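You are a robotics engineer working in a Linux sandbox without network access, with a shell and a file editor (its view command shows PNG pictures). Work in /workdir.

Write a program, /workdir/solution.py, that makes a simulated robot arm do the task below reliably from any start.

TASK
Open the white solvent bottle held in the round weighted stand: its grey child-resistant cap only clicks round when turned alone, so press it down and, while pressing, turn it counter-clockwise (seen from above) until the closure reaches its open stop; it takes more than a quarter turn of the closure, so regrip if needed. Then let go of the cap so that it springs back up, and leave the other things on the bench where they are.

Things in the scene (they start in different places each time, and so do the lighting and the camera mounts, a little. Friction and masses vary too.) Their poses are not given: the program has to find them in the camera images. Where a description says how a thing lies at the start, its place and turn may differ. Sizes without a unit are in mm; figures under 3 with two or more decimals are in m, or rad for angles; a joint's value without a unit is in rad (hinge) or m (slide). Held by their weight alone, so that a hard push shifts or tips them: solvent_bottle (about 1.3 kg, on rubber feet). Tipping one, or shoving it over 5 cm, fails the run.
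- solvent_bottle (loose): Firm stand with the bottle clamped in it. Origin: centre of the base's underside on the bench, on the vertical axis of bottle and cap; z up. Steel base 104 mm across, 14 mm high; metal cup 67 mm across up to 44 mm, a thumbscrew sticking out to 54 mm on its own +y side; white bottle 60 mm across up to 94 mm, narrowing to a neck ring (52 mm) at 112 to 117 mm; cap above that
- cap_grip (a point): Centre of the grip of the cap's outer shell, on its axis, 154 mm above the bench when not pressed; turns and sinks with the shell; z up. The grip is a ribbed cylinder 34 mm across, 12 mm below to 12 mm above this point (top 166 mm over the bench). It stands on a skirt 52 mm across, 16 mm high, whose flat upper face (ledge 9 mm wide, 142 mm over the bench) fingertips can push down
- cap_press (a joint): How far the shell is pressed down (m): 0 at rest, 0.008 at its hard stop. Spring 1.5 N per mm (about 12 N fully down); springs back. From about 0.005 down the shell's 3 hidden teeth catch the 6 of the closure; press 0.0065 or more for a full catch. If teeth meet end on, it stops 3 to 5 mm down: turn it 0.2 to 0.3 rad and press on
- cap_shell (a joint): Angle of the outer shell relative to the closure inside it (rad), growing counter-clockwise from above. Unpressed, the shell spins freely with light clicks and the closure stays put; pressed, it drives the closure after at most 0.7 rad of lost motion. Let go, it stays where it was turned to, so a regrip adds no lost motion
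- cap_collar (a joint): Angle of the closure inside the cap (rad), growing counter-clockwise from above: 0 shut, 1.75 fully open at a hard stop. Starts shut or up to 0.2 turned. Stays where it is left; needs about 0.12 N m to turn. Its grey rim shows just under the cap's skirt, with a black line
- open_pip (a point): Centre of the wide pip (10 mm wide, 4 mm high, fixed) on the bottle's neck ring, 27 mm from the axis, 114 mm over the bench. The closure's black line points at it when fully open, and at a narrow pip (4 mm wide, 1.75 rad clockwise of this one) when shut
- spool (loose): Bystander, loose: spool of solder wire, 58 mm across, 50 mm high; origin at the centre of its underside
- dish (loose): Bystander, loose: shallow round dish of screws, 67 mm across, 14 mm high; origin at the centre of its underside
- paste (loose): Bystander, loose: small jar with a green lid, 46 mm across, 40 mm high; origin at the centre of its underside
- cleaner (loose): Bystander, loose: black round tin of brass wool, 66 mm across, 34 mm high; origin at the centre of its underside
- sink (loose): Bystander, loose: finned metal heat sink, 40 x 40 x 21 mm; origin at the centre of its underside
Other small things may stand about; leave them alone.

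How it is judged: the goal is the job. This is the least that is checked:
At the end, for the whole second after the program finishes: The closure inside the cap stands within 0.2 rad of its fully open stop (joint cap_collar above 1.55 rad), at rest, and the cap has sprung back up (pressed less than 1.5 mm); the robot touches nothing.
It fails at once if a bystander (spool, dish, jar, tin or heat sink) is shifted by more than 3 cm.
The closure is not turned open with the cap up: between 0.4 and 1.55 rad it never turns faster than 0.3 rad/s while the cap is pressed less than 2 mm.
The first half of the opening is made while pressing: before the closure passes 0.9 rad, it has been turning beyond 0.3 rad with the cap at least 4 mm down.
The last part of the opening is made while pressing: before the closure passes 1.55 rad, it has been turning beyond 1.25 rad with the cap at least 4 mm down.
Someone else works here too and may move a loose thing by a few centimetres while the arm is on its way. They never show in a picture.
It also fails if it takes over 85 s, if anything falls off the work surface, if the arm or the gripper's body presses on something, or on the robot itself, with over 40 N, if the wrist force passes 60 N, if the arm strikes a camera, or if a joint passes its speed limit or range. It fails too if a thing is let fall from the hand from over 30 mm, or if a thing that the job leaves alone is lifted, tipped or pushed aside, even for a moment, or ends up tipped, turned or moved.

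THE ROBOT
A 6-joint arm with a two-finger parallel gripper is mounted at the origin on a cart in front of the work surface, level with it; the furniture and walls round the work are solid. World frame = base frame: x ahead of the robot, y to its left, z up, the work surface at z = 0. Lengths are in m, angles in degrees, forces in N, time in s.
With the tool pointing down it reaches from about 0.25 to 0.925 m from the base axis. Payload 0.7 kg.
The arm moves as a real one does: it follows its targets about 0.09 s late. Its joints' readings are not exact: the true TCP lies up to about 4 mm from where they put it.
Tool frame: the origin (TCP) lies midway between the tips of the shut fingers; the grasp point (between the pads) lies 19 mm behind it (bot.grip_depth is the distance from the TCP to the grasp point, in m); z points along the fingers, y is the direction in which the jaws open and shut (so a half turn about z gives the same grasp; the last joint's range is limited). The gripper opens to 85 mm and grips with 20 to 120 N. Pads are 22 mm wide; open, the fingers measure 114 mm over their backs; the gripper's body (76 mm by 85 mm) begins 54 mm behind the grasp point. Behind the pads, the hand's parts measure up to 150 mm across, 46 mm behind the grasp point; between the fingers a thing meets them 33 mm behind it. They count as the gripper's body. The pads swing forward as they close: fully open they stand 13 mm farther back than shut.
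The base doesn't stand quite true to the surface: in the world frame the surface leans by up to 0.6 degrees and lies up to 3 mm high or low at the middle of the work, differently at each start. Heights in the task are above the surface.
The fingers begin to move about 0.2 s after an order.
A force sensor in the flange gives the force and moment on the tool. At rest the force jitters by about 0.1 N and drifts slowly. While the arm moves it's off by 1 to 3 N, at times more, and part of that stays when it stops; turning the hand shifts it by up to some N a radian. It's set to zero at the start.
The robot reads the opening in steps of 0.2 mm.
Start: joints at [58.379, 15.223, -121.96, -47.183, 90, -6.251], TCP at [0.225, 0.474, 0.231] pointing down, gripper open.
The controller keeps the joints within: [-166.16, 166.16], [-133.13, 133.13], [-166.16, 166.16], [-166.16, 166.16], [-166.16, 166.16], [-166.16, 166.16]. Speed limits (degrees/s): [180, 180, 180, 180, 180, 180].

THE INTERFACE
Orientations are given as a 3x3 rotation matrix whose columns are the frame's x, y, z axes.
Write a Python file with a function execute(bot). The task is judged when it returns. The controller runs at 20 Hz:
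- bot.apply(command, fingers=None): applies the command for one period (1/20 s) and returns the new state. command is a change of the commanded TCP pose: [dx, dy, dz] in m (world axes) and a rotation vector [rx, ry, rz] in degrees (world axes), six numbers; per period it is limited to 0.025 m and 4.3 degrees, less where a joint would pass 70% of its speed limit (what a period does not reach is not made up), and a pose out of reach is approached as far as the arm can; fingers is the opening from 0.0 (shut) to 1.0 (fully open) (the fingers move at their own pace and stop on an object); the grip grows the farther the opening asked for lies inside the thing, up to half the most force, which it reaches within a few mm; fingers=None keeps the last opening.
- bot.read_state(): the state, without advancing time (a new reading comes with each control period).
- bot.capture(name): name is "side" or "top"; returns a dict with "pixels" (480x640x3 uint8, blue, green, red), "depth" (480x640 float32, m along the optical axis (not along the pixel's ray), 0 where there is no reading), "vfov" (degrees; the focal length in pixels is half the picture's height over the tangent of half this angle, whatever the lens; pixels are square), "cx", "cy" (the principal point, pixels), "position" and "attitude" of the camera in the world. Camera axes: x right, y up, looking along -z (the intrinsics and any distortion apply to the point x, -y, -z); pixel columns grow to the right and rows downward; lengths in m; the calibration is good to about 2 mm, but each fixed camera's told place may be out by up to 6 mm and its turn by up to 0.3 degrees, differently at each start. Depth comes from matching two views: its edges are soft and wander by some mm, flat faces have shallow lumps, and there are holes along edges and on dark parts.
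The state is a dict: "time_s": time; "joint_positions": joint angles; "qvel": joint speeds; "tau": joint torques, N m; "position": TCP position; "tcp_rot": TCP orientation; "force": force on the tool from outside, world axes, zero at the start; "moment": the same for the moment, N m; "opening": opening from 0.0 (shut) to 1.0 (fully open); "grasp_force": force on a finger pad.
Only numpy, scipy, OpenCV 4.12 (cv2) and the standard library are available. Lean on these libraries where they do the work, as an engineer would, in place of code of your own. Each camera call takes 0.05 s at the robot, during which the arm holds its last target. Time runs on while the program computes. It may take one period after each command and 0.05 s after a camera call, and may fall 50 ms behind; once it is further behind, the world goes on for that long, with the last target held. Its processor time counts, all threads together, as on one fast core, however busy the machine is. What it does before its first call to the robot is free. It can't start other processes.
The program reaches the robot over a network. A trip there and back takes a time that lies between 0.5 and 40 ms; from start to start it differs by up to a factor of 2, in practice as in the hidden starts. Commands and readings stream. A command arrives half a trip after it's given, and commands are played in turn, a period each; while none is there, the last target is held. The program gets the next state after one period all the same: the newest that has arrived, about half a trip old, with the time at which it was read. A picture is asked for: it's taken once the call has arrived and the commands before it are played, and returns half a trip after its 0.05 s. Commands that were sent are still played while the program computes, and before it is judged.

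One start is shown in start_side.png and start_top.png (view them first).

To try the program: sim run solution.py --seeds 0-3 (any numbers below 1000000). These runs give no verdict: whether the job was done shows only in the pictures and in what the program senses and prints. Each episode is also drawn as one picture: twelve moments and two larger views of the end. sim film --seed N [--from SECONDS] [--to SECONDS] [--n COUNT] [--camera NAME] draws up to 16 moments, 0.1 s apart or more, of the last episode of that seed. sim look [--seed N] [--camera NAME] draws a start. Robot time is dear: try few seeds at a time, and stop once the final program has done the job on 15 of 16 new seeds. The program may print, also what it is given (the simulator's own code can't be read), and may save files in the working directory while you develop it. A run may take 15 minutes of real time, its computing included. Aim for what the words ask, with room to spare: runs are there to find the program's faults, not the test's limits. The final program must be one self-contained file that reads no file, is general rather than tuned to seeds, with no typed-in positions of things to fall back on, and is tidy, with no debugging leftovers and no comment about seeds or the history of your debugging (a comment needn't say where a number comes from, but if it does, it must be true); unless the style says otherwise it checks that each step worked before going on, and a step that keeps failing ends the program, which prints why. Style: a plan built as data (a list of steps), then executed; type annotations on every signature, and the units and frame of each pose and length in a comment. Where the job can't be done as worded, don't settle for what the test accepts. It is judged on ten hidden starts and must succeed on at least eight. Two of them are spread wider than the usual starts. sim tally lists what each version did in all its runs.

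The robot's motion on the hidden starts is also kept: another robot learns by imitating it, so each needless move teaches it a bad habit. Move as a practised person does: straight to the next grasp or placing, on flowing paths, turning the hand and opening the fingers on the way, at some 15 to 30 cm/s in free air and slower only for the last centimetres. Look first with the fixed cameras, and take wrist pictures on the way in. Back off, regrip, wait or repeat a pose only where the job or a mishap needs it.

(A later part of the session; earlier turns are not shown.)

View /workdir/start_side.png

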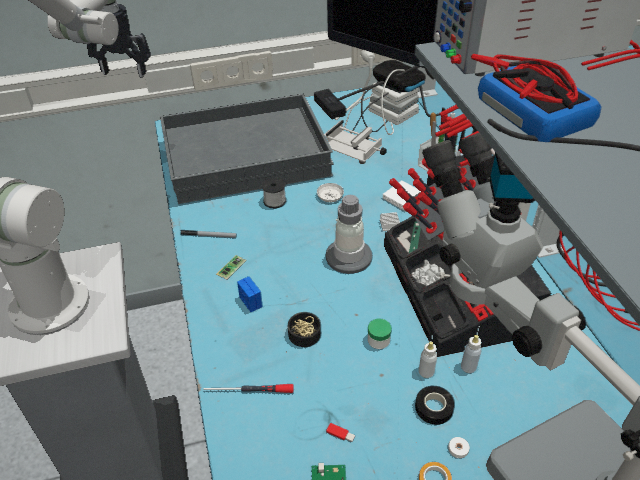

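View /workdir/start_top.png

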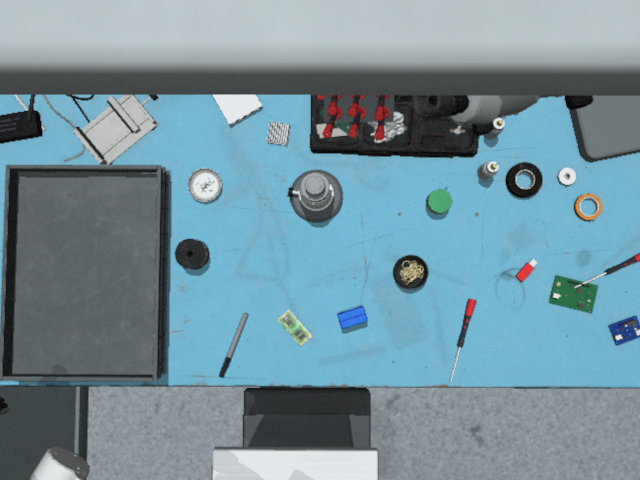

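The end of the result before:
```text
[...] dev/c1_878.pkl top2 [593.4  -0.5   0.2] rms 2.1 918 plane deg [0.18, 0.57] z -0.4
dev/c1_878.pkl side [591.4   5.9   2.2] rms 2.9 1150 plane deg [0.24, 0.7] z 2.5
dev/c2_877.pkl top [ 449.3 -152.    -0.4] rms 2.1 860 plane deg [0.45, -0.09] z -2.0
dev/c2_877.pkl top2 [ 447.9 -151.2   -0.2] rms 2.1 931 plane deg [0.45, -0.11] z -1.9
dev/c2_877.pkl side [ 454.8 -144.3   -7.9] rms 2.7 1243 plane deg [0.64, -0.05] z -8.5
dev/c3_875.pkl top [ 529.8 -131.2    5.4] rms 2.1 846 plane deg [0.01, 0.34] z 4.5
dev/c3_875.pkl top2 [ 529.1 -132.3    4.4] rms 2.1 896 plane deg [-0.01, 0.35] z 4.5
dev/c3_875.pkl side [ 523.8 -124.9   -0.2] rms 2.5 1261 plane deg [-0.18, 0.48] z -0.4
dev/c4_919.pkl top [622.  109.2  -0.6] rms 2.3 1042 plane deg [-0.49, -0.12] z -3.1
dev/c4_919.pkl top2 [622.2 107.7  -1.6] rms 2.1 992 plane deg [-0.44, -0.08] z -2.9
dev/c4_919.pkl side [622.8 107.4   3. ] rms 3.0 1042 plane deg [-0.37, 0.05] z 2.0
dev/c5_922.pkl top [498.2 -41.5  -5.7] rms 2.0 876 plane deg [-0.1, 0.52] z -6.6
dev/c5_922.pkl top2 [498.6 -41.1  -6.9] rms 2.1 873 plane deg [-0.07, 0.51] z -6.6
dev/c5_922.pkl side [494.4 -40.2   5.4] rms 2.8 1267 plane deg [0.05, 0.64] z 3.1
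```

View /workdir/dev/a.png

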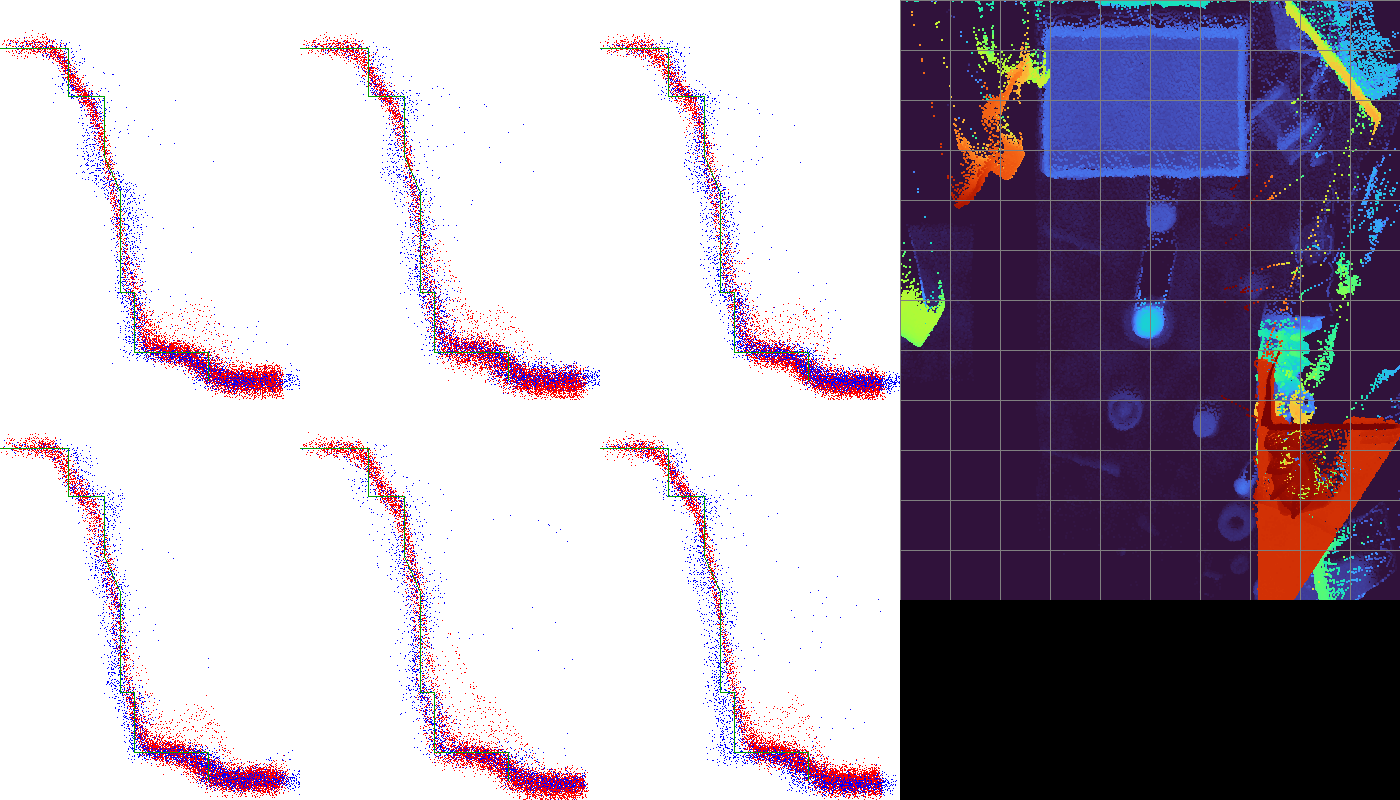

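```bash
cd /workdir; cat > dev/exp.py <<'E'
import numpy as np, pickle, sys, cv2
sys.path.insert(0,'/workdir/dev')
from scipy.spatial.transform import Rotation as Rot
from scipy.optimize import least_squares
PROF=np.array([[52,0],[52,14],[33.5,14],[33.5,44],[30,44],[30,94],[26,112],[26,142],[17,142],[17,166],[0,166]])/1e3
def cloud(c):
    d=c['depth'];f=240/np.tan(np.radians(c['vfov'])/2)
    v,u=np.mgrid[:480,:640]
    P=np.stack([(u-c['cx'])/f*d,-(v-c['cy'])/f*d,-d],-1)
    return P@c['attitude'].T+c['position']
def sd(P,c):
    q=np.stack([np.hypot(P[:,0]-c[0],P[:,1]-c[1]),P[:,2]-c[2]],1)
    a=PROF[:-1];d=PROF[1:]-a
    t=np.clip(((q[:,None]-a)*d).sum(-1)/(d*d).sum(1),0,1)
    e=q[:,None]-a-t[...,None]*d;n=np.linalg.norm(e,axis=-1);k=n.argmin(1);i=np.arange(len(q))
    return n[i,k]*np.sign(e[i,k,0]*d[k,1]-e[i,k,1]*d[k,0])
def fit(C,c):
    P=cloud(C)[C['depth']>0]
    Q=P[(np.hypot(*(P[:,:2]-c[:2]).T)<.045)&(P[:,2]>.05)&(P[:,2]<.175)]
    return least_squares(lambda x:sd(Q,x),[c[0],c[1],0],loss='soft_l1',f_scale=.002).x
def execute(bot):
    L=[];I=[];S=dict(s=bot.read_state())
    p=S['s']['position'].copy();R=S['s']['tcp_rot'].copy();cur=dict(p=p,R=R,yaw=np.arctan2(R[1,0],R[0,0]))
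    def go(tag,p,yaw,f=None):
        c,s=np.cos(yaw),np.sin(yaw);R=np.array([[c,s,0],[s,-c,0],[0,0,-1]])
        S['s']=bot.apply(np.r_[p-cur['p'],Rot.from_matrix(R@cur['R'].T).as_rotvec(degrees=True)],f)
        cur.update(p=np.array(p),R=R,yaw=yaw);L.append(dict(S['s'],tag=tag,cp=cur['p'],cyaw=yaw,f=f));return S['s']
    def mv(tag,p,yaw,n,f=None):
        p0,y0=cur['p'],cur['yaw']
        for i in range(1,n+1):
            u=i/n;u=u*u*(3-2*u);go(tag,p0+u*(p-p0),y0+u*(yaw-y0),f)
    def cap(n):
        C=bot.capture(n);I.append(dict(C,name=n,s=bot.read_state()));return C
    try:
        T=cap('top');Sd=cap('side')
        P=cloud(T);m=(T['depth']>0)&(P[...,2]>.15)&(P[...,2]<.18)&(P[...,0]>.3)&(P[...,0]<.65)&(abs(P[...,1])<.3)
        n,l,st,ce=cv2.connectedComponentsWithStats(m.astype('u1'));k=1+np.argmax(st[1:,4]);c=np.median(P[l==k],0)
        a,b=fit(T,c),fit(Sd,c);c=(a+b)/2;print(a,b)
        yaw=np.radians(-100)
        mv('go',c+[0,0,.2],yaw,64);mv('w',cur['p'],yaw,4)
        b2=fit(cap('side'),b);cap('top');print(b2);c=c+np.r_[(b2-b)[:2],0]
        mv('down',c+[0,0,.2],yaw,6);mv('down',c+[0,0,.149],yaw,14,.65);mv('w',cur['p'],yaw,6);cap('side')
        F0=np.mean([l['force'] for l in L[-3:]],0)
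        for f in np.linspace(.65,.33,40):
            F=S['s']['force']-F0;y=cur['R'][:,1]
            go('close',cur['p']+y*(F@y)*3e-5,yaw,f)
        for i in range(20):
            F=S['s']['force']-F0;go('hold',cur['p']+F*[1,1,0]*2e-5,yaw)
        cap('side');z0=cur['p'][2]
        for i in range(40):
            F=S['s']['force']-F0;go('press',cur['p']+F*[1,1,0]*2e-5+[0,0,-.0003 if F[2]<15 else 0],yaw)
        p=cur['p']
        for d in([1,0,0],[0,1,0]):
            for k in(1,-1,0): mv('wig',p+np.array(d)*k*.001,yaw,4);mv('wig',cur['p'],yaw,4)
        for i in range(170):
            F=S['s']['force']-F0
            go('turn',cur['p']+F*[1,1,0]*3e-5+[0,0,np.clip((F[2]-16)*2e-5,-3e-4,3e-4)],cur['yaw']+.02)
            if abs(S['s']['moment'][2])>.5 or np.hypot(*F[:2])>15:break
        mv('w',cur['p'],cur['yaw'],8);cap('side')
        mv('up',np.r_[cur['p'][:2],z0],cur['yaw'],8);mv('open',cur['p'],cur['yaw'],12,.8);mv('up',cur['p']+[0,0,.06],cur['yaw'],12);mv('w',cur['p'],cur['yaw'],6);cap('side')
    finally:
        pickle.dump((L,I),open('/workdir/dev/exp.pk','wb'))
E
cat > dev/pl.py <<'E'
import pickle,numpy as np,sys
L,I=pickle.load(open(sys.argv[1],'rb'));st=int(sys.argv[2])
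np.set_printoptions(precision=1,suppress=True,linewidth=200,floatmode='fixed')
for l in L[::st]:
    R=l['tcp_rot'];print('%-5s %5.2f'%(l['tag'],l['time_s']),l['position']*1e3,(l['cp']-l['position'])*1e3,'%.2f %.2f'%(np.arctan2(R[1,0],R[0,0]),l['cyaw']),'F',l['force'],'M %.2f %.2f %.3f'%tuple(l['moment']),'o %.1f %s g %.0f'%(l['opening']*85,l['f'] and round(l['f']*85,1),l['grasp_force']))
E
sim run dev/exp.py --seeds 0; python3 dev/pl.py dev/exp.pk 2; ls pics; python3 -c "import matplotlib"
```

```text
seed 0: ran (21.37 s, 0.12 s of it while the program computed)
  peaks (forces smoothed over 0.04 s; joint_speed as a share of its limit): {'wrist_N': 19.06, 'joint_speed': 0.24}
  printed:
    [ 0.52981517 -0.13121555  0.00495325] [ 5.23870337e-01 -1.24906764e-01 -2.12282321e-04]
    [ 5.23302145e-01 -1.25299975e-01  3.46453921e-04]
seed 0 drawn, picture: /workdir/pics/film_7_0.png
1 run
go     0.33 [224.8 474.1 230.8] [ 0.2 -0.4 -0.0] 1.13 1.13 F [-0.1  0.2  0.1] M -0.00 -0.01 -0.005 o 85.0 None g 0
go     0.42 [224.8 474.1 230.8] [ 1.9 -3.8 -0.2] 1.13 1.11 F [-0.3 -0.0  0.1] M -0.00 0.00 0.003 o 85.0 None g 0
go     0.53 [226.1 473.3 231.1] [ 4.0 -9.7 -0.8] 1.12 1.08 F [-0.6  0.8 -1.2] M 0.03 0.03 0.006 o 85.0 None g 0
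go     0.62 [228.9 466.8 230.4] [  5.9 -12.7  -0.5] 1.09 1.03 F [-1.2  0.9 -0.6] M 0.02 0.02 -0.006 o 85.0 None g 0
go     0.72 [233.7 456.9 230.0] [  7.3 -15.2  -0.8] 1.04 0.97 F [-0.8 -0.5 -0.4] M 0.04 -0.02 0.000 o 85.0 None g 0
go     0.82 [240.0 444.7 229.7] [  8.5 -17.8  -1.2] 0.98 0.90 F [-0.6 -0.0  0.1] M 0.02 -0.01 -0.022 o 85.0 None g 0
go     0.93 [247.3 430.2 229.1] [  9.8 -20.5  -1.4] 0.91 0.82 F [ 0.9 -0.2 -1.7] M 0.03 -0.04 -0.011 o 85.0 None g 0
go     1.02 [255.8 413.4 228.4] [ 11.0 -23.1  -1.5] 0.83 0.73 F [ 4.3  1.4 -0.2] M 0.01 -0.07 -0.017 o 85.0 None g 0
go     1.12 [265.3 394.5 227.5] [ 12.1 -25.3  -1.7] 0.74 0.63 F [ 2.1  0.7 -0.0] M -0.00 -0.07 -0.011 o 85.0 None g 0
go     1.23 [275.8 373.7 226.6] [ 13.1 -27.3  -1.8] 0.65 0.52 F [ 3.1 -0.8 -0.3] M -0.04 -0.08 -0.031 o 85.0 None g 0
go     1.32 [287.1 351.2 225.6] [ 13.9 -29.1  -2.0] 0.54 0.40 F [ 1.7 -1.3 -0.5] M -0.05 -0.11 -0.032 o 85.0 None g 0
go     1.43 [299.1 327.2 224.5] [ 14.6 -30.5  -2.1] 0.42 0.28 F [ 4.3 -2.4 -2.4] M -0.06 -0.14 -0.044 o 85.0 None g 0
go     1.52 [311.8 302.0 223.4] [ 15.2 -31.8  -2.2] 0.30 0.16 F [ 3.3 -1.6  0.5] M -0.09 -0.16 -0.048 o 85.0 None g 0
go     1.62 [325.1 275.7 222.2] [ 15.6 -32.7  -2.3] 0.18 0.03 F [ 5.1 -1.5  1.5] M -0.10 -0.16 -0.053 o 85.0 None g 0
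go     1.73 [338.7 248.7 220.9] [ 16.0 -33.4  -2.4] 0.05 -0.11 F [ 6.0 -2.8 -1.0] M -0.14 -0.17 -0.062 o 85.0 None g 0
go     1.82 [352.6 221.0 219.7] [ 16.1 -33.8  -2.4] -0.08 -0.24 F [ 5.6 -4.9  0.3] M -0.18 -0.20 -0.061 o 85.0 None g 0
go     1.93 [366.7 192.9 218.6] [ 16.2 -34.0  -2.7] -0.22 -0.38 F [ 7.8 -5.6 -0.5] M -0.23 -0.19 -0.083 o 85.0 None g 0
go     2.02 [380.9 164.7 219.0] [ 16.1 -33.9  -4.4] -0.35 -0.51 F [ 7.4 -6.7 -1.2] M -0.24 -0.20 -0.094 o 85.0 None g 0
go     2.12 [392.8 136.1 216.9] [ 18.1 -33.1  -3.6] -0.49 -0.64 F [ 3.6 -7.8 -0.3] M -0.30 -0.16 -0.092 o 85.0 None g 0
go     2.23 [405.5 108.2 214.8] [ 19.1 -32.4  -2.8] -0.62 -0.77 F [ 3.8 -9.9  0.6] M -0.33 -0.16 -0.106 o 85.0 None g 0
go     2.33 [419.3  81.1 213.7] [ 18.5 -31.8  -2.9] -0.75 -0.90 F [ 5.0 -8.5  0.6] M -0.37 -0.16 -0.106 o 85.0 None g 0
go     2.42 [432.8  54.7 212.6] [ 17.8 -30.8  -3.0] -0.88 -1.02 F [  4.3 -10.7  -1.6] M -0.37 -0.13 -0.122 o 85.0 None g 0
go     2.52 [446.2  29.1 211.8] [ 16.6 -29.5  -3.4] -1.00 -1.14 F [  1.6 -12.2  -0.1] M -0.39 -0.13 -0.125 o 85.0 None g 0
go     2.62 [459.0   4.7 211.1] [ 15.3 -27.9  -3.8] -1.12 -1.24 F [  3.3 -13.2  -0.6] M -0.42 -0.08 -0.123 o 85.0 None g 0
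go     2.73 [470.5 -18.3 210.0] [ 14.3 -26.0  -3.7] -1.23 -1.35 F [  3.5 -11.9  -2.4] M -0.46 -0.08 -0.133 o 85.0 None g 0
go     2.83 [481.3 -39.7 209.0] [ 13.2 -23.9  -3.6] -1.33 -1.44 F [  1.4 -12.5   0.3] M -0.48 -0.05 -0.130 o 85.0 None g 0
go     2.92 [491.1 -59.3 208.1] [ 12.0 -21.5  -3.5] -1.42 -1.52 F [  3.2 -14.0  -0.8] M -0.47 -0.03 -0.126 o 85.0 None g 0
go     3.02 [500.0 -76.9 207.3] [ 10.6 -18.8  -3.4] -1.51 -1.59 F [  0.6 -15.6   1.9] M -0.47 -0.03 -0.128 o 85.0 None g 0
go     3.12 [507.7 -92.2 206.6] [  9.1 -15.9  -3.3] -1.58 -1.65 F [  0.2 -14.1  -1.0] M -0.51 0.00 -0.144 o 85.0 None g 0
go     3.23 [ 514.1 -105.0  206.0] [  7.5 -12.6  -3.2] -1.64 -1.70 F [ -0.4 -15.7   0.8] M -0.49 0.01 -0.144 o 85.0 None g 0
go     3.33 [ 519.2 -115.1  205.5] [ 5.8 -9.1 -3.0] -1.69 -1.73 F [  0.4 -15.4  -0.6] M -0.48 0.03 -0.126 o 85.0 None g 0
go     3.42 [ 523.2 -122.4  204.9] [ 3.5 -5.2 -2.5] -1.72 -1.74 F [ -1.4 -14.6   0.1] M -0.50 0.04 -0.139 o 85.0 None g 0
w      3.52 [ 525.7 -126.6  204.0] [ 1.1 -1.5 -1.7] -1.74 -1.75 F [ -0.5 -13.9  -0.9] M -0.49 0.03 -0.123 o 85.0 None g 0
w      3.62 [ 526.5 -127.6  203.4] [ 0.3 -0.5 -1.0] -1.75 -1.75 F [ -1.4 -14.4  -1.1] M -0.49 0.05 -0.131 o 85.0 None g 0
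down   3.90 [ 526.9 -127.8  203.0] [-0.1 -0.3 -0.6] -1.75 -1.75 F [ -1.2 -14.6  -0.8] M -0.47 0.06 -0.129 o 85.0 None g 0
down   4.00 [ 526.9 -127.8  202.9] [-0.3 -0.5 -0.6] -1.75 -1.75 F [ -1.8 -13.9  -0.6] M -0.47 0.05 -0.131 o 85.0 None g 0
down   4.10 [ 526.9 -127.8  202.9] [-0.6 -0.6 -0.6] -1.75 -1.75 F [ -1.6 -14.2  -0.4] M -0.47 0.06 -0.128 o 85.0 None g 0
down   4.20 [ 526.9 -127.8  202.9] [-0.6 -0.7 -1.3] -1.75 -1.75 F [ -1.5 -13.9  -0.3] M -0.48 0.06 -0.129 o 85.0 55.2 g 0
down   4.30 [ 526.8 -128.0  202.6] [-0.5 -0.4 -6.3] -1.75 -1.75 F [ -1.1 -14.2  -0.2] M -0.47 0.05 -0.124 o 85.0 55.2 g 0
down   4.40 [ 528.7 -128.9  200.2] [ -2.4   0.5 -12.7] -1.75 -1.75 F [ -1.8 -14.1   0.5] M -0.48 0.03 -0.135 o 83.6 55.2 g 0
down   4.50 [ 528.2 -128.8  191.3] [ -2.0   0.4 -14.4] -1.75 -1.75 F [ -0.9 -14.6  -0.1] M -0.51 0.03 -0.129 o 70.7 55.2 g 0
down   4.60 [ 527.5 -128.6  179.9] [ -1.2   0.1 -13.7] -1.75 -1.75 F [ -0.4 -13.7   0.1] M -0.48 0.04 -0.137 o 56.6 55.2 g 0
down   4.70 [ 527.4 -128.6  168.9] [ -1.1   0.1 -11.5] -1.75 -1.75 F [ -1.4 -15.0   0.8] M -0.48 0.03 -0.129 o 55.2 55.2 g 0
down   4.80 [ 527.2 -128.5  159.3] [-0.9  0.0 -7.2] -1.75 -1.75 F [ -1.4 -14.5  -0.8] M -0.48 0.05 -0.126 o 55.2 55.2 g 0
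w      4.90 [ 526.6 -128.3  152.9] [-0.4 -0.1 -1.5] -1.75 -1.75 F [ -0.7 -14.4  -0.3] M -0.48 0.04 -0.125 o 55.2 None g 0
w      5.00 [ 526.5 -128.3  151.3] [-0.2 -0.2  0.1] -1.75 -1.75 F [ -1.4 -14.2  -0.4] M -0.48 0.05 -0.131 o 55.2 None g 0
w      5.10 [ 526.6 -128.4  151.5] [-0.3 -0.1 -0.1] -1.75 -1.75 F [ -1.2 -14.4  -0.2] M -0.48 0.04 -0.127 o 55.2 None g 0
close  5.28 [ 526.4 -128.3  151.3] [-0.2 -0.2  0.0] -1.75 -1.75 F [ -1.1 -14.7   0.0] M -0.49 0.04 -0.135 o 55.2 55.2 g 0
close  5.38 [ 526.4 -128.3  151.3] [-0.1 -0.2  0.1] -1.75 -1.75 F [ -1.0 -14.3   0.3] M -0.49 0.04 -0.126 o 55.2 53.9 g 0
close  5.48 [ 526.3 -128.3  151.3] [-0.0 -0.2  0.1] -1.75 -1.75 F [ -1.2 -14.4   0.1] M -0.49 0.05 -0.130 o 55.2 52.5 g 0
close  5.58 [ 526.3 -128.3  151.3] [-0.0 -0.2  0.1] -1.75 -1.75 F [ -1.2 -14.6   0.1] M -0.50 0.04 -0.126 o 54.0 51.1 g 0
close  5.68 [ 526.3 -128.3  151.3] [-0.0 -0.2  0.1] -1.75 -1.75 F [ -1.0 -14.6   0.3] M -0.51 0.04 -0.131 o 52.6 49.7 g 0
close  5.78 [ 526.3 -128.3  151.3] [-0.0 -0.2  0.1] -1.75 -1.75 F [ -1.2 -14.8   0.1] M -0.49 0.03 -0.123 o 51.2 48.3 g 0
close  5.88 [ 526.3 -128.3  151.3] [ 0.0 -0.2  0.1] -1.75 -1.75 F [ -1.0 -14.6   0.2] M -0.49 0.04 -0.124 o 49.8 46.9 g 0
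close  5.98 [ 526.3 -128.3  151.3] [ 0.0 -0.2  0.1] -1.75 -1.75 F [ -1.3 -14.6   0.2] M -0.49 0.03 -0.127 o 48.4 45.5 g 0
close  6.08 [ 526.3 -128.3  151.3] [ 0.1 -0.2  0.1] -1.75 -1.75 F [ -0.9 -14.3  -0.2] M -0.49 0.03 -0.129 o 47.2 44.1 g 0
close  6.18 [ 526.3 -128.3  151.3] [ 0.1 -0.2  0.1] -1.75 -1.75 F [ -1.1 -14.5   0.0] M -0.49 0.04 -0.130 o 45.8 42.7 g 0
close  6.28 [ 526.3 -128.3  151.3] [ 0.1 -0.2  0.1] -1.75 -1.75 F [ -1.4 -14.5  -0.4] M -0.49 0.04 -0.126 o 44.4 41.3 g 0
close  6.38 [ 526.3 -128.3  151.3] [ 0.1 -0.2  0.1] -1.75 -1.75 F [ -0.9 -14.5  -0.2] M -0.49 0.03 -0.129 o 43.0 39.9 g 0
close  6.48 [ 526.3 -128.3  151.3] [ 0.1 -0.2  0.1] -1.75 -1.75 F [ -1.0 -14.5  -0.1] M -0.50 0.04 -0.137 o 41.6 38.5 g 0
close  6.58 [ 526.3 -128.3  151.3] [ 0.2 -0.2  0.1] -1.75 -1.75 F [ -0.7 -14.5   0.0] M -0.49 0.03 -0.140 o 40.2 37.1 g 0
close  6.68 [ 526.4 -128.3  151.6] [ 0.1 -0.2 -0.2] -1.75 -1.75 F [ -0.5 -14.2  -0.2] M -0.48 0.04 -0.118 o 38.8 35.7 g 0
close  6.78 [ 526.4 -128.3  151.8] [ 0.1 -0.2 -0.4] -1.75 -1.75 F [ -1.2 -13.9  -0.2] M -0.47 0.04 -0.122 o 37.3 34.3 g 0
close  6.88 [ 526.4 -128.3  151.7] [ 0.2 -0.2 -0.4] -1.75 -1.75 F [ -3.7 -13.2   0.2] M -0.35 0.54 -0.137 o 35.9 32.9 g 1
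close  6.98 [ 526.4 -128.3  151.7] [ 0.0 -0.2 -0.3] -1.75 -1.75 F [ -4.9 -13.1   0.6] M -0.31 0.69 -0.133 o 34.5 31.5 g 2
close  7.08 [ 526.4 -128.3  151.7] [-0.2 -0.2 -0.4] -1.75 -1.75 F [ -4.9 -13.1   0.6] M -0.30 0.81 -0.143 o 33.4 30.1 g 8
close  7.18 [ 526.4 -128.3  152.0] [-0.5 -0.1 -0.6] -1.75 -1.75 F [ -5.5 -12.7   1.5] M -0.27 0.89 -0.154 o 32.2 28.7 g 30
hold   7.28 [ 526.3 -128.2  152.0] [-0.5 -0.1 -0.6] -1.75 -1.75 F [ -4.8 -12.8   1.3] M -0.27 0.88 -0.141 o 31.5 None g 55
hold   7.38 [ 525.9 -128.1  151.9] [-0.3 -0.2 -0.5] -1.75 -1.75 F [ -4.2 -14.1   0.9] M -0.39 0.71 -0.131 o 31.2 None g 60
hold   7.48 [ 525.7 -128.1  151.9] [-0.2 -0.2 -0.5] -1.75 -1.75 F [ -3.7 -14.0   0.7] M -0.42 0.62 -0.124 o 31.2 None g 60
hold   7.58 [ 525.6 -128.0  151.9] [-0.3 -0.2 -0.5] -1.75 -1.75 F [ -3.3 -14.0   0.8] M -0.42 0.60 -0.128 o 31.2 None g 60
hold   7.68 [ 525.6 -128.0  151.9] [-0.3 -0.2 -0.5] -1.75 -1.75 F [ -3.6 -14.0   0.8] M -0.44 0.58 -0.132 o 31.2 None g 60
hold   7.78 [ 525.5 -128.0  151.9] [-0.3 -0.2 -0.5] -1.75 -1.75 F [ -3.1 -13.7   0.1] M -0.45 0.55 -0.140 o 31.2 None g 60
hold   7.88 [ 525.4 -128.0  151.9] [-0.3 -0.2 -0.5] -1.75 -1.75 F [ -3.1 -14.4   0.8] M -0.47 0.51 -0.125 o 31.2 None g 60
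hold   7.98 [ 525.4 -128.0  151.9] [-0.3 -0.2 -0.6] -1.75 -1.75 F [ -2.8 -14.3   0.3] M -0.51 0.47 -0.128 o 31.2 None g 60
hold   8.08 [ 525.4 -127.9  152.0] [-0.3 -0.2 -0.6] -1.75 -1.75 F [ -2.4 -14.2   0.5] M -0.53 0.43 -0.130 o 31.2 None g 60
hold   8.18 [ 525.3 -127.9  152.0] [-0.3 -0.2 -0.6] -1.75 -1.75 F [ -2.4 -14.5   0.6] M -0.56 0.38 -0.132 o 31.2 None g 60
press  8.38 [ 525.3 -127.9  152.0] [-0.3 -0.3 -0.9] -1.75 -1.75 F [ -2.1 -14.6   0.2] M -0.60 0.32 -0.135 o 31.2 None g 60
press  8.47 [ 525.3 -127.9  152.0] [-0.4 -0.3 -1.6] -1.75 -1.75 F [ -2.3 -14.7   0.9] M -0.58 0.35 -0.123 o 31.2 None g 60
press  8.57 [ 525.3 -127.9  152.1] [-0.4 -0.3 -2.2] -1.74 -1.75 F [ -2.5 -14.7   0.5] M -0.59 0.40 -0.143 o 31.2 None g 59
press  8.68 [ 525.3 -127.9  152.1] [-0.4 -0.3 -2.8] -1.74 -1.75 F [ -2.9 -14.7   0.3] M -0.57 0.46 -0.141 o 31.2 None g 59
press  8.78 [ 525.3 -127.9  152.2] [-0.5 -0.3 -3.5] -1.74 -1.75 F [ -2.5 -14.6   0.4] M -0.53 0.54 -0.147 o 31.2 None g 59
press  8.88 [ 525.3 -127.9  151.5] [-0.6 -0.3 -3.4] -1.74 -1.75 F [ -4.0 -14.4   1.4] M -0.51 0.65 -0.138 o 31.2 None g 60
press  8.97 [ 525.4 -127.9  150.4] [-0.8 -0.3 -2.9] -1.74 -1.75 F [ -4.6 -15.6   4.1] M -0.54 0.75 -0.152 o 31.2 None g 60
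press  9.07 [ 525.3 -128.0  149.4] [-0.9 -0.2 -2.5] -1.75 -1.75 F [ -5.1 -14.4   5.4] M -0.35 0.75 -0.139 o 31.2 None g 60
press  9.18 [ 525.3 -128.1  148.6] [-1.0 -0.2 -2.3] -1.75 -1.75 F [ -4.8 -13.2   6.7] M -0.25 0.74 -0.131 o 31.2 None g 60
press  9.28 [ 525.3 -128.1  148.1] [-1.1 -0.1 -2.5] -1.75 -1.75 F [ -5.0 -12.8   8.0] M -0.22 0.78 -0.137 o 31.2 None g 60
press  9.38 [ 525.3 -128.1  147.7] [-1.3 -0.1 -2.6] -1.75 -1.75 F [ -4.4 -12.8   8.1] M -0.21 0.79 -0.131 o 31.2 None g 60
press  9.47 [ 525.3 -128.1  147.2] [-1.4 -0.0 -2.8] -1.75 -1.75 F [ -4.6 -13.2   8.5] M -0.22 0.82 -0.137 o 31.2 None g 60
press  9.57 [ 525.3 -128.1  146.8] [-1.5  0.0 -2.9] -1.75 -1.75 F [ -5.0 -13.1   8.9] M -0.21 0.86 -0.144 o 31.2 None g 60
press  9.68 [ 525.2 -128.1  146.4] [-1.6  0.1 -3.1] -1.75 -1.75 F [ -5.4 -13.9  10.1] M -0.23 0.87 -0.150 o 31.2 None g 60
press  9.78 [ 525.2 -128.0  145.9] [-1.8  0.1 -3.2] -1.75 -1.75 F [ -5.4 -13.6  10.5] M -0.22 0.89 -0.151 o 31.2 None g 60
press  9.88 [ 525.2 -128.0  145.5] [-1.9  0.1 -3.4] -1.75 -1.75 F [ -5.3 -13.2  11.3] M -0.20 0.89 -0.132 o 31.2 None g 61
press  9.97 [ 525.2 -128.0  145.0] [-2.1  0.2 -3.6] -1.75 -1.75 F [ -5.9 -13.5  12.3] M -0.21 0.92 -0.139 o 31.2 None g 61
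press 10.07 [ 525.3 -128.1  144.7] [-2.3  0.2 -3.9] -1.75 -1.75 F [ -7.2 -12.5  15.4] M -0.09 1.23 -0.149 o 31.2 None g 61
press 10.18 [ 525.4 -128.1  144.7] [-2.6  0.4 -3.8] -1.75 -1.75 F [ -7.8 -12.0  18.4] M -0.01 1.52 -0.134 o 31.2 None g 61
press 10.28 [ 525.3 -128.1  144.7] [-2.8  0.4 -3.8] -1.75 -1.75 F [ -7.4 -12.7  18.4] M -0.04 1.41 -0.133 o 31.2 None g 61
wig   10.38 [ 525.3 -128.1  144.7] [-2.7  0.5 -3.8] -1.75 -1.75 F [ -6.8 -12.5  18.7] M -0.08 1.29 -0.144 o 31.2 None g 61
wig   10.47 [ 525.2 -128.1  144.7] [-2.0  0.5 -3.8] -1.75 -1.75 F [ -6.7 -12.7  18.5] M -0.09 1.27 -0.133 o 31.2 None g 61
wig   10.57 [ 525.2 -128.1  144.7] [-1.9  0.5 -3.8] -1.75 -1.75 F [ -7.0 -12.5  18.4] M -0.07 1.27 -0.124 o 31.2 None g 61
wig   10.68 [ 525.2 -128.1  144.7] [-1.9  0.5 -3.8] -1.75 -1.75 F [ -6.9 -12.3  18.4] M -0.08 1.27 -0.140 o 31.2 None g 61
wig   10.78 [ 525.2 -128.1  144.7] [-2.2  0.5 -3.8] -1.75 -1.75 F [ -6.7 -12.3  18.3] M -0.08 1.26 -0.136 o 31.2 None g 61
wig   10.88 [ 525.2 -128.1  144.7] [-3.6  0.5 -3.8] -1.75 -1.75 F [ -6.7 -12.4  18.4] M -0.08 1.27 -0.139 o 31.2 None g 61
wig   10.97 [ 525.1 -128.1  144.6] [-3.8  0.5 -3.8] -1.74 -1.75 F [ -4.8 -12.9  18.6] M -0.10 0.89 -0.146 o 31.2 None g 61
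wig   11.07 [ 525.0 -128.1  144.6] [-3.7  0.5 -3.8] -1.74 -1.75 F [ -4.1 -12.1  17.8] M -0.05 0.68 -0.147 o 31.2 None g 61
wig   11.18 [ 525.0 -128.1  144.6] [-3.5  0.5 -3.8] -1.74 -1.75 F [ -4.1 -12.5  17.7] M -0.05 0.69 -0.144 o 31.2 None g 61
wig   11.28 [ 525.0 -128.1  144.7] [-2.8  0.5 -3.8] -1.74 -1.75 F [ -4.2 -12.3  17.8] M -0.04 0.69 -0.148 o 31.2 None g 61
wig   11.38 [ 525.0 -128.1  144.6] [-2.7  0.5 -3.8] -1.74 -1.75 F [ -4.0 -12.6  17.6] M -0.06 0.68 -0.157 o 31.2 None g 61
wig   11.47 [ 525.0 -128.1  144.6] [-2.7  0.5 -3.8] -1.74 -1.75 F [ -3.9 -12.3  17.7] M -0.05 0.69 -0.152 o 31.2 None g 61
wig   11.57 [ 525.0 -128.1  144.6] [-2.7  0.6 -3.8] -1.74 -1.75 F [ -4.1 -12.4  18.0] M -0.05 0.69 -0.150 o 31.2 None g 61
wig   11.68 [ 525.0 -128.1  144.7] [-2.7  1.3 -3.8] -1.74 -1.75 F [ -4.1 -12.7  17.8] M -0.05 0.70 -0.144 o 31.2 None g 61
wig   11.78 [ 525.0 -128.1  144.6] [-2.7  1.5 -3.8] -1.74 -1.75 F [ -3.7 -12.2  18.0] M -0.05 0.69 -0.146 o 31.2 None g 61
wig   11.88 [ 525.0 -128.1  144.6] [-2.7  1.5 -3.8] -1.74 -1.75 F [ -4.0 -12.4  17.8] M -0.05 0.70 -0.142 o 31.2 None g 61
wig   11.97 [ 525.0 -128.1  144.6] [-2.7  1.2 -3.8] -1.74 -1.75 F [ -3.9 -12.6  17.7] M -0.04 0.69 -0.148 o 31.2 None g 61
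wig   12.07 [ 525.0 -128.1  144.6] [-2.7 -0.2 -3.8] -1.74 -1.75 F [ -3.9 -12.0  17.9] M -0.05 0.69 -0.153 o 31.2 None g 61
wig   12.18 [ 525.0 -128.2  144.6] [-2.7 -0.4 -3.8] -1.75 -1.75 F [ -3.8 -11.5  17.5] M 0.15 0.68 -0.137 o 31.2 None g 61
wig   12.28 [ 525.0 -128.3  144.6] [-2.7 -0.3 -3.8] -1.74 -1.75 F [ -3.9 -10.4  17.8] M 0.31 0.68 -0.139 o 31.2 None g 61
wig   12.38 [ 525.0 -128.3  144.6] [-2.7 -0.2 -3.8] -1.74 -1.75 F [ -4.1 -10.0  17.6] M 0.31 0.68 -0.148 o 31.2 None g 61
wig   12.47 [ 525.0 -128.3  144.6] [-2.7  0.5 -3.8] -1.74 -1.75 F [ -4.2 -10.0  18.3] M 0.32 0.67 -0.137 o 31.2 None g 61
wig   12.57 [ 525.0 -128.3  144.6] [-2.7  0.7 -3.8] -1.74 -1.75 F [ -4.0 -10.2  18.2] M 0.31 0.67 -0.126 o 31.2 None g 61
wig   12.68 [ 525.0 -128.3  144.6] [-2.7  0.7 -3.8] -1.74 -1.75 F [ -4.0 -10.1  17.9] M 0.31 0.67 -0.133 o 31.2 None g 61
turn  12.78 [ 525.0 -128.3  144.6] [-2.7  0.8 -3.7] -1.74 -1.73 F [ -4.2 -10.1  17.9] M 0.31 0.69 -0.136 o 31.2 None g 61
turn  12.88 [ 525.0 -128.3  144.6] [-2.9  1.0 -3.6] -1.73 -1.69 F [ -4.0 -10.6  18.2] M 0.25 0.62 -0.164 o 31.2 None g 61
turn  12.97 [ 525.0 -128.2  144.6] [-3.0  1.2 -3.6] -1.69 -1.65 F [ -1.7 -11.0  17.9] M 0.27 0.46 -0.204 o 31.2 None g 61
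turn  13.07 [ 525.0 -128.2  144.7] [-3.1  1.4 -3.5] -1.65 -1.61 F [ -0.6 -10.0  17.4] M 0.26 0.30 -0.246 o 31.2 None g 61
turn  13.18 [ 525.1 -128.2  144.7] [-3.1  1.7 -3.4] -1.61 -1.57 F [ -0.8 -10.1  17.3] M 0.24 0.15 -0.248 o 31.2 None g 61
turn  13.28 [ 525.1 -128.2  144.7] [-3.1  1.9 -3.4] -1.57 -1.53 F [ -0.2 -11.0  15.6] M 0.16 0.01 -0.266 o 31.2 None g 61
turn  13.38 [ 525.1 -128.2  144.7] [-3.0  2.0 -3.4] -1.54 -1.49 F [ 1.1 -9.9 16.0] M 0.18 -0.13 -0.260 o 31.2 None g 61
turn  13.47 [ 525.1 -128.2  144.7] [-2.8  2.3 -3.4] -1.50 -1.45 F [  1.1 -10.4  16.4] M 0.16 -0.27 -0.256 o 31.2 None g 61
turn  13.57 [ 525.1 -128.2  144.7] [-2.7  2.5 -3.4] -1.46 -1.41 F [  3.1 -11.3  15.4] M 0.12 -0.41 -0.267 o 31.2 None g 61
turn  13.68 [ 525.2 -128.1  144.7] [-2.4  2.7 -3.4] -1.42 -1.37 F [  3.8 -10.5  15.9] M 0.14 -0.53 -0.262 o 31.2 None g 61
turn  13.78 [ 525.2 -128.1  144.7] [-2.2  2.9 -3.4] -1.38 -1.33 F [  4.4 -10.6  16.2] M 0.15 -0.66 -0.261 o 31.2 None g 61
turn  13.88 [ 525.2 -128.1  144.7] [-1.8  3.1 -3.5] -1.34 -1.29 F [ 4.4 -9.5 15.5] M 0.18 -0.78 -0.242 o 31.2 None g 61
turn  13.97 [ 525.2 -128.1  144.7] [-1.5  3.3 -3.5] -1.30 -1.25 F [  4.4 -10.2  17.0] M 0.16 -0.87 -0.248 o 31.2 None g 61
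turn  14.07 [ 525.2 -128.0  144.7] [-1.1  3.5 -3.5] -1.26 -1.21 F [ 6.7 -9.9 15.4] M 0.16 -0.97 -0.251 o 31.2 None g 61
turn  14.18 [ 525.3 -127.9  144.7] [-0.7  3.7 -3.5] -1.22 -1.17 F [  6.1 -10.7  15.0] M -0.04 -0.94 -0.258 o 31.2 None g 61
turn  14.28 [ 525.4 -127.8  144.7] [-0.4  3.8 -3.6] -1.18 -1.13 F [  3.9 -12.8  14.5] M -0.31 -0.37 -0.249 o 31.2 None g 61
turn  14.38 [ 525.7 -127.8  144.7] [-0.4  3.9 -3.6] -1.14 -1.09 F [  1.3 -13.1  17.7] M -0.36 0.23 -0.262 o 31.2 None g 61
turn  14.47 [ 525.8 -127.8  144.7] [-0.4  4.0 -3.5] -1.10 -1.05 F [  0.5 -12.3  18.0] M -0.34 0.45 -0.256 o 31.2 None g 61
turn  14.57 [ 525.8 -127.7  144.7] [-0.3  4.1 -3.4] -1.06 -1.01 F [  0.3 -12.5  17.5] M -0.37 0.47 -0.262 o 31.2 None g 61
turn  14.68 [ 525.9 -127.7  144.7] [-0.3  4.1 -3.4] -1.02 -0.97 F [  0.8 -11.6  16.0] M -0.40 0.46 -0.244 o 31.2 None g 61
turn  14.78 [ 525.9 -127.6  144.7] [-0.2  4.2 -3.4] -0.98 -0.93 F [  1.2 -12.2  16.7] M -0.42 0.45 -0.247 o 31.2 None g 61
turn  14.88 [ 526.0 -127.6  144.7] [-0.1  4.3 -3.4] -0.94 -0.89 F [  1.2 -13.2  15.3] M -0.50 0.45 -0.250 o 31.2 None g 61
turn  14.97 [ 526.0 -127.5  144.7] [-0.0  4.3 -3.4] -0.90 -0.85 F [  0.4 -11.9  15.3] M -0.51 0.47 -0.257 o 31.2 None g 61
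turn  15.07 [ 526.1 -127.5  144.7] [ 0.0  4.4 -3.4] -0.86 -0.81 F [ -0.0 -12.3  17.7] M -0.55 0.59 -0.250 o 31.2 None g 61
turn  15.18 [ 526.2 -127.4  144.7] [-0.0  4.5 -3.3] -0.82 -0.77 F [ -0.5 -11.8  18.3] M -0.53 0.77 -0.252 o 31.2 None g 61
turn  15.28 [ 526.2 -127.4  144.7] [-0.0  4.6 -3.2] -0.78 -0.73 F [  0.2 -12.2  17.2] M -0.56 0.74 -0.252 o 31.2 None g 61
turn  15.38 [ 526.3 -127.3  144.7] [ 0.0  4.7 -3.2] -0.74 -0.69 F [  0.3 -13.0  17.1] M -0.63 0.74 -0.253 o 31.2 None g 61
turn  15.47 [ 526.3 -127.2  144.7] [ 0.1  4.7 -3.1] -0.70 -0.65 F [ -0.4 -12.4  17.3] M -0.65 0.75 -0.241 o 31.2 None g 61
turn  15.57 [ 526.3 -127.2  144.7] [ 0.1  4.8 -3.1] -0.66 -0.61 F [  0.4 -13.1  17.5] M -0.69 0.73 -0.260 o 31.2 None g 61
turn  15.68 [ 526.4 -127.1  144.7] [ 0.3  4.8 -3.0] -0.62 -0.57 F [  1.4 -11.9  16.8] M -0.69 0.73 -0.237 o 31.2 None g 61
turn  15.78 [ 526.4 -127.0  144.7] [ 0.4  4.9 -3.0] -0.58 -0.53 F [  0.1 -11.3  16.1] M -0.72 0.79 -0.233 o 31.2 None g 61
turn  15.88 [ 526.5 -126.9  144.7] [ 0.4  5.0 -3.0] -0.54 -0.49 F [  0.1 -11.5  16.6] M -0.73 0.82 -0.236 o 31.2 None g 61
turn  15.97 [ 526.5 -126.9  144.7] [ 0.4  5.1 -3.0] -0.50 -0.45 F [  0.1 -11.0  16.1] M -0.78 0.82 -0.250 o 31.2 None g 61
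turn  16.07 [ 526.6 -126.8  144.7] [ 0.5  5.1 -3.0] -0.46 -0.41 F [  0.5 -12.0  16.6] M -0.84 0.83 -0.241 o 31.2 None g 61
turn  16.18 [ 526.6 -126.7  144.7] [ 0.5  5.2 -3.0] -0.42 -0.37 F [  0.1 -12.0  16.1] M -0.89 0.84 -0.232 o 31.2 None g 61
turn  16.27 [ 526.7 -126.6  144.7] [ 0.6  5.3 -3.0] -0.38 -0.33 F [  0.4 -12.0  15.9] M -0.89 0.84 -0.235 o 31.2 None g 61
turn  16.38 [ 526.8 -126.5  144.8] [ 0.6  5.3 -3.0] -0.34 -0.29 F [ -0.6 -12.2  15.7] M -0.90 0.87 -0.228 o 31.2 None g 61
turn  16.48 [ 526.8 -126.3  144.8] [ 0.6  5.3 -3.0] -0.30 -0.25 F [  0.7 -10.8  15.7] M -0.91 0.82 -0.237 o 31.2 None g 61
turn  16.57 [ 526.9 -126.2  144.8] [ 0.6  5.4 -3.1] -0.26 -0.21 F [ -0.1 -11.4  15.6] M -0.93 0.85 -0.225 o 31.2 None g 61
turn  16.68 [ 527.0 -126.1  144.8] [ 0.6  5.5 -3.1] -0.22 -0.17 F [ -0.1 -10.8  15.9] M -0.96 0.86 -0.228 o 31.2 None g 61
turn  16.77 [ 527.1 -125.9  144.9] [ 0.6  5.6 -3.2] -0.18 -0.13 F [  0.0 -11.1  15.4] M -1.00 0.85 -0.224 o 31.2 None g 61
turn  16.88 [ 527.2 -125.8  144.9] [ 0.6  5.6 -3.2] -0.14 -0.09 F [  1.0 -11.4  16.1] M -1.04 0.84 -0.225 o 31.2 None g 61
turn  16.98 [ 527.3 -125.6  144.9] [ 0.6  5.6 -3.3] -0.10 -0.05 F [ -0.5 -11.1  15.3] M -1.05 0.87 -0.220 o 31.2 None g 61
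turn  17.07 [ 527.5 -125.6  144.9] [ 0.4  5.8 -3.2] -0.06 -0.01 F [ -0.1 -10.3  18.4] M -0.99 1.00 -0.359 o 31.2 None g 61
turn  17.18 [ 527.8 -125.5  144.9] [ 0.3  6.0 -3.1] -0.02 0.03 F [  3.0 -11.0  13.1] M -1.19 0.23 -0.318 o 31.2 None g 61
turn  17.27 [ 528.2 -125.2  144.9] [ 0.2  5.9 -3.3] 0.02 0.07 F [  7.1 -10.7  10.4] M -1.01 -0.42 -0.297 o 31.2 None g 60
turn  17.38 [ 528.7 -124.9  144.8] [ 0.2  5.8 -3.4] 0.06 0.11 F [ 6.2 -9.6 10.8] M -0.75 -0.38 -0.395 o 31.2 None g 60
turn  17.48 [ 529.2 -124.6  144.8] [ 0.1  5.8 -3.5] 0.10 0.15 F [ 4.9 -8.3 12.5] M -0.70 -0.08 -0.471 o 31.2 None g 61
turn  17.57 [ 529.7 -124.3  144.7] [-0.0  5.9 -3.6] 0.14 0.19 F [ 3.7 -7.2 13.3] M -0.59 -0.01 -0.520 o 31.2 None g 61
w     17.68 [ 530.1 -124.0  144.7] [-0.5  5.6 -3.6] 0.17 0.19 F [ 3.4 -7.3 14.6] M -0.59 -0.00 -0.504 o 31.2 None g 61
w     17.77 [ 530.2 -123.9  144.7] [-0.6  5.5 -3.6] 0.18 0.19 F [ 3.7 -6.9 14.9] M -0.59 0.03 -0.485 o 31.2 None g 61
w     17.88 [ 530.2 -123.9  144.7] [-0.6  5.5 -3.6] 0.18 0.19 F [ 3.6 -6.9 14.7] M -0.58 0.02 -0.497 o 31.2 None g 61
w     17.98 [ 530.2 -123.9  144.7] [-0.6  5.5 -3.6] 0.18 0.19 F [ 3.5 -6.8 15.1] M -0.58 0.02 -0.485 o 31.2 None g 61
up    18.16 [ 530.2 -123.9  144.7] [-0.6  5.5 -2.0] 0.18 0.19 F [ 3.9 -6.9 15.1] M -0.58 0.00 -0.494 o 31.2 None g 61
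up    18.26 [ 530.2 -123.9  144.7] [-0.6  5.5  1.6] 0.18 0.19 F [ 3.2 -7.6 17.7] M -0.65 0.09 -0.503 o 31.2 None g 61
up    18.36 [ 529.5 -123.3  145.0] [0.1 4.9 4.7] 0.18 0.19 F [ 8.8 -6.6  6.5] M -0.40 -0.94 -0.270 o 31.2 None g 60
up    18.46 [ 528.8 -122.4  147.0] [0.8 4.0 4.4] 0.19 0.19 F [ 9.5 -5.6  4.7] M -0.26 -1.08 -0.192 o 31.2 None g 60
open  18.56 [ 529.2 -122.3  149.5] [0.4 3.9 1.9] 0.19 0.19 F [ 7.7 -6.1  5.6] M -0.44 -0.86 -0.057 o 31.2 68.0 g 60
open  18.66 [ 529.0 -122.2  149.6] [0.6 3.8 1.7] 0.19 0.19 F [ 9.4 -5.9  4.2] M -0.48 -0.96 -0.062 o 31.2 68.0 g 60
open  18.76 [ 528.0 -121.8  148.8] [1.6 3.4 2.6] 0.19 0.19 F [ 4.3 -3.0 -0.0] M -0.08 -0.12 -0.049 o 39.5 68.0 g 0
open  18.86 [ 527.7 -120.4  148.4] [1.9 2.0 3.0] 0.19 0.19 F [ 5.4 -3.5 -0.3] M -0.14 -0.18 -0.053 o 54.3 68.0 g 0
open  18.96 [ 528.0 -119.1  149.2] [1.6 0.7 2.2] 0.19 0.19 F [ 5.7 -4.5 -0.2] M -0.17 -0.20 -0.048 o 67.4 68.0 g 0
open  19.06 [ 528.2 -118.2  150.0] [ 1.4 -0.2  1.4] 0.19 0.19 F [ 5.3 -4.7 -0.3] M -0.16 -0.19 -0.054 o 67.9 68.0 g 0
up    19.16 [ 528.7 -118.0  150.8] [ 0.9 -0.4  5.0] 0.19 0.19 F [ 4.7 -3.9 -0.4] M -0.13 -0.17 -0.054 o 67.9 None g 0
up    19.26 [ 528.7 -117.8  154.0] [ 0.9 -0.6 12.9] 0.19 0.19 F [ 4.0 -3.9 -1.8] M -0.13 -0.17 -0.061 o 67.9 None g 0
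up    19.36 [ 529.0 -117.8  164.1] [ 0.6 -0.6 17.3] 0.19 0.19 F [ 4.1 -5.1 -3.4] M -0.17 -0.15 -0.045 o 67.9 None g 0
up    19.46 [ 529.4 -117.9  178.6] [ 0.3 -0.5 17.2] 0.19 0.19 F [ 4.2 -3.2 -0.7] M -0.13 -0.17 -0.054 o 67.9 None g 0
up    19.56 [ 529.7 -118.0  193.8] [-0.0 -0.4 13.2] 0.19 0.19 F [ 5.9 -4.3 -0.7] M -0.11 -0.19 -0.057 o 67.9 None g 0
up    19.66 [ 530.0 -118.0  206.3] [-0.3 -0.4  5.1] 0.19 0.19 F [ 4.0 -2.5 -0.1] M -0.11 -0.14 -0.042 o 67.9 None g 0
w     19.76 [ 530.2 -118.1  212.6] [-0.6 -0.3 -1.2] 0.19 0.19 F [ 4.8 -3.9 -0.1] M -0.14 -0.17 -0.057 o 67.9 None g 0
w     19.86 [ 529.8 -118.0  212.7] [-0.2 -0.4 -1.3] 0.19 0.19 F [ 4.9 -3.9 -0.6] M -0.14 -0.16 -0.048 o 67.9 None g 0
w     19.96 [ 529.8 -118.0  212.7] [-0.2 -0.4 -1.3] 0.19 0.19 F [ 4.9 -3.6 -0.5] M -0.12 -0.15 -0.056 o 67.9 None g 0
film_7_0.png
Traceback (most recent call last):
  File "<string>", line 1, in <module>
    import matplotlib
ModuleNotFoundError: No module named 'matplotlib'
```

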